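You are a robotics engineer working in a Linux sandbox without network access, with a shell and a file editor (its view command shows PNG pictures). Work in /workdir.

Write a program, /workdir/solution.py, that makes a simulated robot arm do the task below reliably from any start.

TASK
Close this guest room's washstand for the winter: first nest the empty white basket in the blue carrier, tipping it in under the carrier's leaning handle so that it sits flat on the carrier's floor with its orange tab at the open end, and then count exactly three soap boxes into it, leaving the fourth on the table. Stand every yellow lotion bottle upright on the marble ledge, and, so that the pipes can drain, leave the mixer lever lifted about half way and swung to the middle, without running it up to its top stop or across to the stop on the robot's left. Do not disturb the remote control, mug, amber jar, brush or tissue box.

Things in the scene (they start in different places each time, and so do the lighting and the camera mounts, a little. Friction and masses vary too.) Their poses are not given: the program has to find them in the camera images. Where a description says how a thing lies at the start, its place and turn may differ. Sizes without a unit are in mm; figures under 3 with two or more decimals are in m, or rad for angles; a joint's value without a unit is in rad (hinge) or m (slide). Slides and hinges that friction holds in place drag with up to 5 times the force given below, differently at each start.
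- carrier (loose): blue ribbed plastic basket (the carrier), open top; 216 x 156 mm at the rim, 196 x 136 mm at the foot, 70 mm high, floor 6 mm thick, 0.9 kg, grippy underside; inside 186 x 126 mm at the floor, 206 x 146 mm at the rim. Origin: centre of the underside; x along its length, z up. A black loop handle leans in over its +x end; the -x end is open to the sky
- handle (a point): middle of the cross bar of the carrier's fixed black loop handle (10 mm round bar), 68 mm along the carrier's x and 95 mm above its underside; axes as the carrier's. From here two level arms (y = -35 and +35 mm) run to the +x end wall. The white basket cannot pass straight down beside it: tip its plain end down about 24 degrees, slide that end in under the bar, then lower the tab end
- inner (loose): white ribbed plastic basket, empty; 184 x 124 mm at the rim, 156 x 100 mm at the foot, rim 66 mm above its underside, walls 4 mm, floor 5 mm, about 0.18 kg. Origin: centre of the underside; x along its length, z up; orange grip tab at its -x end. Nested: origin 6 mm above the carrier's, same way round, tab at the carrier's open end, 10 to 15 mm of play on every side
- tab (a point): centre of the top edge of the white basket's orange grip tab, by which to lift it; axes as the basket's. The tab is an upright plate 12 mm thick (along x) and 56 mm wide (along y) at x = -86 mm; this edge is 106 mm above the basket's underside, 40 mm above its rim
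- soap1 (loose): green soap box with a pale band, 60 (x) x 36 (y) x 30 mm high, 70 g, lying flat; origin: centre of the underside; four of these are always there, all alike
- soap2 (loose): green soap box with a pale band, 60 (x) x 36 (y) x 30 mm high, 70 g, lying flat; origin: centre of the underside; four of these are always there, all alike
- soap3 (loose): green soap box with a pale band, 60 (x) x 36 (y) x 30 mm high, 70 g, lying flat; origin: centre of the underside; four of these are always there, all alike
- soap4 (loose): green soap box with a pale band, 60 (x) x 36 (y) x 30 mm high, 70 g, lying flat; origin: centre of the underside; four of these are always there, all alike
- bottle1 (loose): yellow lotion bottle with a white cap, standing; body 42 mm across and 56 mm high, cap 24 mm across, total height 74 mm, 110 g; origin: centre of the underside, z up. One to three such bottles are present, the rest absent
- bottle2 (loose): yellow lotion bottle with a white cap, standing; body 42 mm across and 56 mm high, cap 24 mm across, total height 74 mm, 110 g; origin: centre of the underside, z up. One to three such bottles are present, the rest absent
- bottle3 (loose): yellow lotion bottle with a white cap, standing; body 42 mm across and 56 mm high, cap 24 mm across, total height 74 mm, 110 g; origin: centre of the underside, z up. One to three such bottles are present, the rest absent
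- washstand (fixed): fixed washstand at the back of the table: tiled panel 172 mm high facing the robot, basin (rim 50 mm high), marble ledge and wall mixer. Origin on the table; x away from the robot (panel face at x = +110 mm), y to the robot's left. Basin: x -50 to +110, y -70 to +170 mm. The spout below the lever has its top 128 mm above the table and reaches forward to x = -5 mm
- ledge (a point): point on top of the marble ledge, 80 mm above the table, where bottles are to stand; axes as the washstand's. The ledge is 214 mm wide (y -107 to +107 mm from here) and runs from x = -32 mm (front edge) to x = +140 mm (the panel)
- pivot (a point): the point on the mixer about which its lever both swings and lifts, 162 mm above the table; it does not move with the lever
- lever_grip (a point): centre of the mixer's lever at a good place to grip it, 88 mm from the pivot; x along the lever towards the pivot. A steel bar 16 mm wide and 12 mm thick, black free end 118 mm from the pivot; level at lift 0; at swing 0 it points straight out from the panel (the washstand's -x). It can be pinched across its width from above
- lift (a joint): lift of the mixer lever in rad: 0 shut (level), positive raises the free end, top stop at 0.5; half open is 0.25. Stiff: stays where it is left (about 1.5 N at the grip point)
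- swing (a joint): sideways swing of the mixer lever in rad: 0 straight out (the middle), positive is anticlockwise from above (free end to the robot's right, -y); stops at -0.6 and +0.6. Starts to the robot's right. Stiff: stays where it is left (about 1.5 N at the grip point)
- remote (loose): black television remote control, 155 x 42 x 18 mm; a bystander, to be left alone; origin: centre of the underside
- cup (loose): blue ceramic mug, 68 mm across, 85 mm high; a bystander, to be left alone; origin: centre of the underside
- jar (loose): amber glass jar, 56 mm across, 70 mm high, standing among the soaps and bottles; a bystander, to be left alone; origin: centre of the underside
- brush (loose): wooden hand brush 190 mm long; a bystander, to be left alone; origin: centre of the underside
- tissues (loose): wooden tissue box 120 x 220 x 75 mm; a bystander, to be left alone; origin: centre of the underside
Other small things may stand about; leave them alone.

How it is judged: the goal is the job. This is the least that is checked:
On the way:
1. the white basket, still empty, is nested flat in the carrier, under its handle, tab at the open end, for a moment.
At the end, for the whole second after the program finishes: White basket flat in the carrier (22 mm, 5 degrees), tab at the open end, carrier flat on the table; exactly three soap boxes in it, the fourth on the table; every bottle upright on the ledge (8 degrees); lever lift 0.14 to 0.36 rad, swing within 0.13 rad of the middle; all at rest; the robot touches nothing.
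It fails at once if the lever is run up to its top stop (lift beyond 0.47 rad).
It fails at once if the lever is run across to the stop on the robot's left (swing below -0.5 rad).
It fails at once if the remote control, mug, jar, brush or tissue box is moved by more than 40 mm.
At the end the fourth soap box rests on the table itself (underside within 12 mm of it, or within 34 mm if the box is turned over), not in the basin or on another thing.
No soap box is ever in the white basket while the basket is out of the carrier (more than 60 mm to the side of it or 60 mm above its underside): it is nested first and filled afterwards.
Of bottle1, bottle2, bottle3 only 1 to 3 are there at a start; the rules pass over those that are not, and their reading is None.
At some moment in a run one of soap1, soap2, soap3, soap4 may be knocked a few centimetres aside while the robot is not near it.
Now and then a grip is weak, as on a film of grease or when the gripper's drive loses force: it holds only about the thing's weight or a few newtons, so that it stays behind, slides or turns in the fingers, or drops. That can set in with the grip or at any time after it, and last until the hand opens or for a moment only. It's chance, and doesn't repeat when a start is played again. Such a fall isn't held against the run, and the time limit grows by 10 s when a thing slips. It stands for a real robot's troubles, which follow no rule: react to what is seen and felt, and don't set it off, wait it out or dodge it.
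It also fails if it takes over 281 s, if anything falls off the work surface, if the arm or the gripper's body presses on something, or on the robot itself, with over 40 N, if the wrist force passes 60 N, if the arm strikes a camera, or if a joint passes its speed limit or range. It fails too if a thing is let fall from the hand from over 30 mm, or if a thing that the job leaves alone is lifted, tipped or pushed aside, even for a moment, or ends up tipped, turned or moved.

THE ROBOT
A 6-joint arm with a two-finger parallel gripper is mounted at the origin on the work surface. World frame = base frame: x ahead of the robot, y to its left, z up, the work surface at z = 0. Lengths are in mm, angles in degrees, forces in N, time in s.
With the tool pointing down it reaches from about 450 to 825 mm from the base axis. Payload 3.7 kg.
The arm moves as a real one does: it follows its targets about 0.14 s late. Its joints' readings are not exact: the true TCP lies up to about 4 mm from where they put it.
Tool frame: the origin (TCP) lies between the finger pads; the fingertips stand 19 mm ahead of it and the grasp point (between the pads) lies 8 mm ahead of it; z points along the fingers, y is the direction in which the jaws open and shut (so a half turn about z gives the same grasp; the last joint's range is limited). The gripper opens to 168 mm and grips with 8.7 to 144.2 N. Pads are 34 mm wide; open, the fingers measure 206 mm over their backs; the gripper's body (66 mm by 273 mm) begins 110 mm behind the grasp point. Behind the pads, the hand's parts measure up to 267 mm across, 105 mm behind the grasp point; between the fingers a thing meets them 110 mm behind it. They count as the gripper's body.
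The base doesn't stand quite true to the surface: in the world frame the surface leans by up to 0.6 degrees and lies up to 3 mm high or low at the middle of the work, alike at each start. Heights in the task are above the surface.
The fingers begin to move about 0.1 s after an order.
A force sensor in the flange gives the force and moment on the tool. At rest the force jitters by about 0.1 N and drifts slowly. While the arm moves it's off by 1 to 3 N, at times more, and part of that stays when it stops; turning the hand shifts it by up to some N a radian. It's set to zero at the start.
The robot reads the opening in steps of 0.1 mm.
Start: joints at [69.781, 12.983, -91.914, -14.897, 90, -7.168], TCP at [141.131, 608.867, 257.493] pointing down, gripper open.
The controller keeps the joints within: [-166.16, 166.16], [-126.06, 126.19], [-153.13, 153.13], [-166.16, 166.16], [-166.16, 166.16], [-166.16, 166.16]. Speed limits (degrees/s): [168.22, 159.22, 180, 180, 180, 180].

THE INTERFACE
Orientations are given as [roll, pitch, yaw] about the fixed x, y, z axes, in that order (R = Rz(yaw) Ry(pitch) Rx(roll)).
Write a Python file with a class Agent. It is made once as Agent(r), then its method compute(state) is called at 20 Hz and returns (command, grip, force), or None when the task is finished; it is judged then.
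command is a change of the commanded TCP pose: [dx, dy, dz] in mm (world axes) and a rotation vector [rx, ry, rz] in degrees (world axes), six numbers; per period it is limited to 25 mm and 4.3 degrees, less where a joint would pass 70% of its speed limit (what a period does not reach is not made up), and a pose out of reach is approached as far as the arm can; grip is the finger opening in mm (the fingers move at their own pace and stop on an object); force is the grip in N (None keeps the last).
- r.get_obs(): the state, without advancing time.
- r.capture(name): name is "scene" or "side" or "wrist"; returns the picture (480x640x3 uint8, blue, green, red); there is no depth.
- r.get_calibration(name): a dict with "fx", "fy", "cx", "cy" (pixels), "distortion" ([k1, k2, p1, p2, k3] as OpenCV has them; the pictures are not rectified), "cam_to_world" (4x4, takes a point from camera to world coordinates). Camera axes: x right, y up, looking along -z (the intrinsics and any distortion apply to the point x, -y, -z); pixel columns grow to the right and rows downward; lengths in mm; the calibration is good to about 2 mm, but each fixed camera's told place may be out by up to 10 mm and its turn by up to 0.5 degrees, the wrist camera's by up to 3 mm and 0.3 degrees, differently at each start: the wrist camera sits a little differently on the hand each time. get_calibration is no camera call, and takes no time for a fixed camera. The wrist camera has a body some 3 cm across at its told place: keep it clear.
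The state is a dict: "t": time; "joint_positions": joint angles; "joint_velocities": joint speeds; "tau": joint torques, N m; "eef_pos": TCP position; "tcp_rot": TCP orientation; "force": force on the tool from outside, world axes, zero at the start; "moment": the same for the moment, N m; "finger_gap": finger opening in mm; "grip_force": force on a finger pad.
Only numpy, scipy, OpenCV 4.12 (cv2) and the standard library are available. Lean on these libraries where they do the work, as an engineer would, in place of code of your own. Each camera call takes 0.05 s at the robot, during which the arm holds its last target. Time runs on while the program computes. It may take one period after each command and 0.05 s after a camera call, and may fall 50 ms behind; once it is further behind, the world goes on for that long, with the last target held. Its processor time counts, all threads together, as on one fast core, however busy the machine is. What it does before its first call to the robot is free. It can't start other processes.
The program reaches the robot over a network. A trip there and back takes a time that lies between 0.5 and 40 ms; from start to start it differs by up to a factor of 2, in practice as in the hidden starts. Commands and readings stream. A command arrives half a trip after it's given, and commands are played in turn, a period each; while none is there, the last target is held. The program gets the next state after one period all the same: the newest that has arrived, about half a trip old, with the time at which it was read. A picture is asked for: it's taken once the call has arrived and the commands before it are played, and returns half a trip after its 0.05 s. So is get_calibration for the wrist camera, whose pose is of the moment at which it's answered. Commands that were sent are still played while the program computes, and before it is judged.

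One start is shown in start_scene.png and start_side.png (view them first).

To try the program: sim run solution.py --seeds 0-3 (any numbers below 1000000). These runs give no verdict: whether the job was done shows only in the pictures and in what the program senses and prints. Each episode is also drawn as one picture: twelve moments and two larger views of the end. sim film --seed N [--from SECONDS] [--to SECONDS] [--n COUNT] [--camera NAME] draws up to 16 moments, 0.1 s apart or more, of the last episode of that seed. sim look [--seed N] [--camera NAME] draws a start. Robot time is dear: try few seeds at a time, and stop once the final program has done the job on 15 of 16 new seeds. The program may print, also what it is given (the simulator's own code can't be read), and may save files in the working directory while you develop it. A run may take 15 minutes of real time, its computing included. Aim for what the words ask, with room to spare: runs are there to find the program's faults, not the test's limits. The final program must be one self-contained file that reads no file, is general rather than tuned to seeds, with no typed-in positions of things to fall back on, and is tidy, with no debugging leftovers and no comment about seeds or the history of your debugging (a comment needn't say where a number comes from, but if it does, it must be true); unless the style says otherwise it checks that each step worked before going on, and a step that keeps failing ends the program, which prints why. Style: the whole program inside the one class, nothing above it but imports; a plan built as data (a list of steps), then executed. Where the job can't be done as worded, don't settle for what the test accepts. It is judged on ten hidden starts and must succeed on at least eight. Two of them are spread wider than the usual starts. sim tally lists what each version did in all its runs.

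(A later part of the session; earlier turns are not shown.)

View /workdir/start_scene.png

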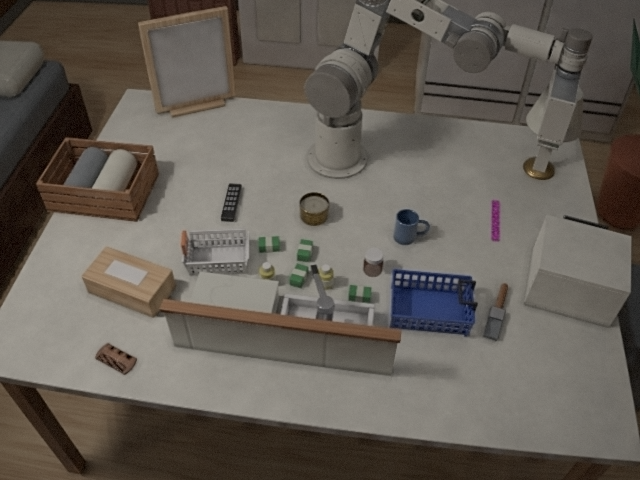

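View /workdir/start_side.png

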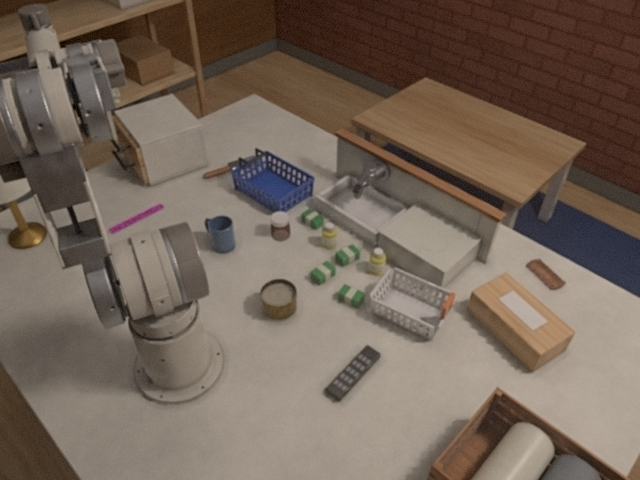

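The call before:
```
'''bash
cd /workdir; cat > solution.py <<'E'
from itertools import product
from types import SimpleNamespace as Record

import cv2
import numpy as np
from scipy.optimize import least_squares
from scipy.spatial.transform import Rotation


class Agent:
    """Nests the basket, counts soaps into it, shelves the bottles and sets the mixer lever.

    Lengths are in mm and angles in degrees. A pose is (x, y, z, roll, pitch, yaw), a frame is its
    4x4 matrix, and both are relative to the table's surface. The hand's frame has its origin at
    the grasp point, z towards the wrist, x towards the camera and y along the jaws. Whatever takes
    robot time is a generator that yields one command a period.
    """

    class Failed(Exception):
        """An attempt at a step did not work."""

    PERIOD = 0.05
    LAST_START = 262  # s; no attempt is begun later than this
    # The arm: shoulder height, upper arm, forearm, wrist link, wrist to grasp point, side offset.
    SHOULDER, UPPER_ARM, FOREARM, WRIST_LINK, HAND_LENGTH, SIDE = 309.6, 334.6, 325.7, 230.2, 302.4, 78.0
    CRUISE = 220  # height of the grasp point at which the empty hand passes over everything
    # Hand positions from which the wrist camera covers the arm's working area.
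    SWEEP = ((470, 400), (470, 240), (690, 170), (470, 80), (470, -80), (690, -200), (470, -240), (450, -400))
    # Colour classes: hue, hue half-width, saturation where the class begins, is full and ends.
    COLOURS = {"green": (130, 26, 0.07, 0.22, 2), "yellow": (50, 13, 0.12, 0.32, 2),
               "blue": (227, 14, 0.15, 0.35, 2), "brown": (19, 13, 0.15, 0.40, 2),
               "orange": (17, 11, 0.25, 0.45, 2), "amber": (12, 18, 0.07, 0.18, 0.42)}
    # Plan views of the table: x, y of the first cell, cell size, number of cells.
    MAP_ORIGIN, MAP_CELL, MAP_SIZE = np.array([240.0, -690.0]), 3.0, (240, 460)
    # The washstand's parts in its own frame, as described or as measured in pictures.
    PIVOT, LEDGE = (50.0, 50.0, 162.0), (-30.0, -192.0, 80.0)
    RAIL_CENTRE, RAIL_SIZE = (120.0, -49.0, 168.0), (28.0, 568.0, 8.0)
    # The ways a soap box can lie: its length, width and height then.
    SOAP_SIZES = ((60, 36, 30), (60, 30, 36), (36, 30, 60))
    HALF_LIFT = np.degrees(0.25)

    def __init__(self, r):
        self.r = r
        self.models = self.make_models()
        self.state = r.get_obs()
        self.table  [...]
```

View /workdir/m.png

```text
7 [0.0, 0.0, -5.32, 0.86, -0.37, 0.0] [ 2.3  1.5  0.1  0.   0.  -0.2] 0.9497048854827881
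  stand [652.  -61.2   0.    0.    0.    0.7] [0.95] 0.24
  lever [701.1  -9.1 162.    0.   -0.7  26.3] [0.53, 0.56, 0.56] 0.07
  carrier [465.6 382.5   0.    0.    0.  105.6] [0.85, 0.85] 0.15
  basket [ 372.1 -349.2    0.     0.     0.    87.3] [0.46, 0.53, 0.42, 0.15, 0.74, 0.23, 0.2, 0.3] 0.25
  jar [ 355.6 -597.3    0.     0.     0.     0. ] [0.46, 0.22, 0.22, 0.48, 0.12, 0.0] 0.11
  rail [0.0, 1.2000000000000028]  hub [ 49.5  51.  165. ]  ledge [ -31.4 -193.4   79. ]
0.7554826736450195
   (60, 36, 30) [408.9 -99.9  15.2   0.    0.  173.3] 0.65 grip -7.0 52 True 12.0 0.0
   (60, 30, 36) [477.3 148.7  16.1   0.    0.   -1.4] 0.56 grip -1.0 46 True 12.0 0.0
   (60, 36, 30) [483.6  53.2  14.5   0.    0.  173.2] 0.61 grip -7.0 52 True 12.0 0.0
   (60, 36, 30) [539.2 225.2  15.8   0.    0.   75.1] 0.61 grip 75.0 52 True 12.0 0.0
   bottle [ 521.2 -126.8   27.9    0.     0.     0. ] 0.51 grip 0.0 58 True 12.0 0.02
   bottle [545.  -20.6  29.2   0.    0.    0. ] 0.55 grip 0.0 58 True 12.0 0.02
   bottle [299.5 -59.4   7.6   0.   90.   55.2] 0.32 grip 55.0 58 True 7.2 0.0
8 [0.0, 0.0, -8.29, 0.87, -0.46, 0.0] [-0.3 -0.9  0.5  0.   0.  -0.1] 1.1681811809539795
  stand [686.4  40.1   0.    0.    0.    0.2] [0.79] 0.25
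  lever [737.1  92.5 162.    0.   -0.7  18.3] [0.56, 0.56, 0.56] 0.06
  carrier [535.2 324.8   0.    0.    0.   75.9] [0.76, 0.76] 0.16
  basket [ 493.3 -312.9    0.     0.     0.    79.5] [0.4, 0.25, 0.28, 0.35, 0.6, 0.24, 0.26, 0.25] 0.27
  jar [515.9 -72.9   0.    0.    0.    0. ] [0.18, 0.39, 0.18, 0.14, 0.18, 0.13] 0.13
  rail [-0.7000000000000028, 2.6999999999999957]  hub [ 50.6  52.  166.2]  ledge [ -31.9 -191.5   78.3]
1.218601942062378
   (60, 36, 30) [ 564.8 -164.    14.7    0.     0.   118.7] 0.6 grip -61.0 52 True 12.0 0.0
   (60, 30, 36) [378.  192.5  17.4   0.    0.  145.3] 0.55 grip -35.0 46 True 12.0 0.0
   (60, 36, 30) [520.5  61.   16.6   0.    0.  153.7] 0.59 grip -26.0 52 True 9.1 0.0
   (60, 36, 30) [568.5 132.4  15.2   0.    0.   55.8] 0.53 grip -34.0 76 False 8.5 0.01
   bottle [ 357.4 -219.8   34.     0.     0.     0. ] 0.5 grip 0.0 58 True 12.0 0.02
   bottle [423.7  39.8  30.    0.    0.    0. ] 0.51 grip 0.0 58 True 12.0 0.01
   bottle [421.9 -87.   31.3   0.    0.    0. ] 0.52 grip 0.0 58 True 12.0 0.01
9 [0.0, 0.0, 4.88, 0.72, 0.68, 0.0] [-0.7 -2.5  0.9  0.   0.  -0. ] 1.1844816207885742
  stand [669.6  -8.4   0.    0.    0.   -2.1] [0.97] 0.27
  lever [721.1  41.3 162.    0.   -0.4  13.8] [0.64, 0.65, 0.62] 0.07
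  carrier [519.2 295.1   0.    0.    0.   83. ] [0.92, 0.92] 0.17
  basket [ 460.6 -432.6    0.     0.     0.    74.5] [0.67, 0.26, 0.23, 0.31, 0.52, 0.37, 0.3, 0.22] 0.27
  jar [409.8  48.8   0.    0.    0.    0. ] [0.12, 0.12, 0.48, 0.26, 0.0, 0.21] 0.12
  rail [-0.1999999999999993, 0.0]  hub [ 48.7  51.5 167.9]  ledge [ -31.3 -192.6   80. ]
0.9437921047210693
   (60, 36, 30) [ 417.  -203.6   15.2    0.     0.   107.5] 0.72 grip -73.0 52 True 12.0 0.0
   (60, 36, 30) [ 499.6 -139.8   14.6    0.     0.    78.9] 0.74 grip 79.0 52 True 12.0 0.0
   (60, 36, 30) [527.3 129.2  15.3   0.    0.  163.2] 0.71 grip -17.0 52 True 8.4 0.0
   (60, 36, 30) [402.1 151.6  15.4   0.    0.  124.7] 0.7 grip -55.0 52 True 12.0 0.0
   bottle [512.5  52.1  26.8   0.    0.    0. ] 0.66 grip 30.0 58 True 12.0 0.02
   bottle [454.3 -43.8  28.3   0.    0.    0. ] 0.61 grip 0.0 58 True 12.0 0.02
10 [0.0, 0.0, 9.18, 0.7, 1.17, 0.0] [ 2.3  1.3  2.2  0.   0.  -0.2] 0.9175260066986084
  stand [645.1  90.4   0.    0.    0.   -1.1] [0.79] 0.27
  lever [695.6 140.7 162.    0.    0.8  26.2] [0.56, 0.57, 0.56] 0.07
  carrier [481.5 403.7   0.    0.    0.   78.5] [0.88, 0.88] 0.17
  basket [ 521.1 -330.7    0.     0.     0.   102. ] [0.59, 0.35, 0.25, 0.29, 0.73, 0.25, 0.17, 0.16] 0.28
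  jar [397.8  -9.4   0.    0.    0.    0. ] [0.59, 0.11, 0.1, 0.0, 0.22, 0.19] 0.12
  rail [-0.30000000000001137, -1.6000000000000085]  hub [ 49.1  50.2 169.9]  ledge [ -29.  -193.6   80.6]
0.33684682846069336
   (60, 36, 30) [518.4 214.8  15.2   0.    0.   20.4] 0.67 grip -70.0 76 False 12.0 0.01
   (60, 36, 30) [455.7 -92.5  15.    0.    0.   65.9] 0.71 grip 66.0 52 True 12.0 0.0
   (60, 36, 30) [520.4   4.2  15.    0.    0.   48.6] 0.67 grip 49.0 52 True 12.0 0.0
   (60, 36, 30) [407.6 122.4  15.2   0.    0.  142.1] 0.72 grip -38.0 52 True 12.0 0.0
   bottle [ 528.8 -165.9   25.4    0.     0.     0. ] 0.69 grip 0.0 58 True 12.0 0.02
11 [0.0, 0.0, -1.38, 0.63, 0.2, 0.0] [-1.3  2.4  0.2  0.   0.   0. ] 0.948822021484375
  stand [690.2  14.8   0.    0.    0.    0.5] [0.78] 0.27
  lever [740.1  66.1 162.    0.   -0.6  25. ] [0.6, 0.6, 0.59] 0.06
  carrier [543.8 358.1   0.    0.    0.   74.3] [0.91, 0.91] 0.17
  basket [ 510.6 -340.6    0.     0.     0.    78.2] [0.51, 0.37, 0.37, 0.36, 0.58, 0.31, 0.19, 0.36] 0.3
  jar [502.9  40.4   0.    0.    0.    0. ] [0.46, 0.14, 0.11, 0.12, 0.11, 0.21] 0.14
  rail [-0.7000000000000011, 0.6999999999999993]  hub [ 49.8  50.8 167. ]  ledge [ -31.1 -193.1   78.9]
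1.2712199687957764
   (60, 36, 30) [ 556.  -179.3   15.5    0.     0.    44.4] 0.69 grip 44.0 52 True 12.0 0.01
   (60, 36, 30) [575.1 117.1  14.8   0.    0.   91. ] 0.7 grip 1.0 76 False 12.0 0.01
   (60, 36, 30) [527.  -62.6  14.9   0.    0.  132.2] 0.63 grip 42.0 76 False 12.0 0.01
   (60, 36, 30) [ 442.8 -192.8   14.9    0.     0.    17.8] 0.64 grip 18.0 52 True 7.3 0.0
   bottle [429.9  11.9  28.4   0.    0.    0. ] 0.48 grip 0.0 58 True 12.0 0.02
   bottle [462.8 202.6  27.    0.    0.    0. ] 0.5 grip 0.0 58 True 12.0 0.02
   bottle [ 414.6 -125.7   28.     0.     0.     0. ] 0.61 grip -40.0 58 True 12.0 0.02
12 [0.0, 0.0, 3.7, 0.84, 0.52, 0.0] [ 0.3 -0.4 -2.   0.   0.   0. ] 0.9328587055206299
  stand [676.8  -2.4   0.    0.    0.    0.7] [0.8] 0.28
  lever [726.5  49.  162.    0.   -0.7  23.3] [0.57, 0.6, 0.6] 0.07
  carrier [493.2 391.    0.    0.    0.   79.4] [0.83, 0.83] 0.17
  basket [ 435.8 -408.1    0.     0.     0.    77.9] [0.63, 0.0, 0.45, 0.38, 0.65, 0.31, 0.36, 0.19] 0.26
  jar [565.1 115.    0.    0.    0.    0. ] [0.48, 0.14, 0.13, 0.13, 0.23, 0.13] 0.14
  rail [-0.3999999999999999, 0.10000000000000009]  hub [ 49.5  50.4 166.1]  ledge [ -30.  -193.5   78.8]
0.9317662715911865
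   (60, 36, 30) [520.6  48.8  15.9   0.    0.  167.9] 0.66 grip -12.0 44 True 6.0 0.01
   (60, 36, 30) [566.5 -46.8  15.4   0.    0.   86.1] 0.69 grip 86.0 52 True 12.0 0.0
   (60, 36, 30) [428.4 245.7  15.3   0.    0.    4.4] 0.69 grip -86.0 76 False 12.0 0.0
   (60, 36, 30) [429.9  47.9  14.5   0.    0.   15.4] 0.72 grip 15.0 52 True 12.0 0.0
   bottle [ 474.2 -151.4   25.8    0.     0.     0. ] 0.66 grip 0.0 58 True 12.0 0.02
   bottle [472.  -64.7  26.8   0.    0.    0. ] 0.62 grip 0.0 58 True 12.0 0.02
   bottle [ 505.8 -236.3   25.7    0.     0.     0. ] 0.71 grip 0.0 58 True 12.0 0.02
```

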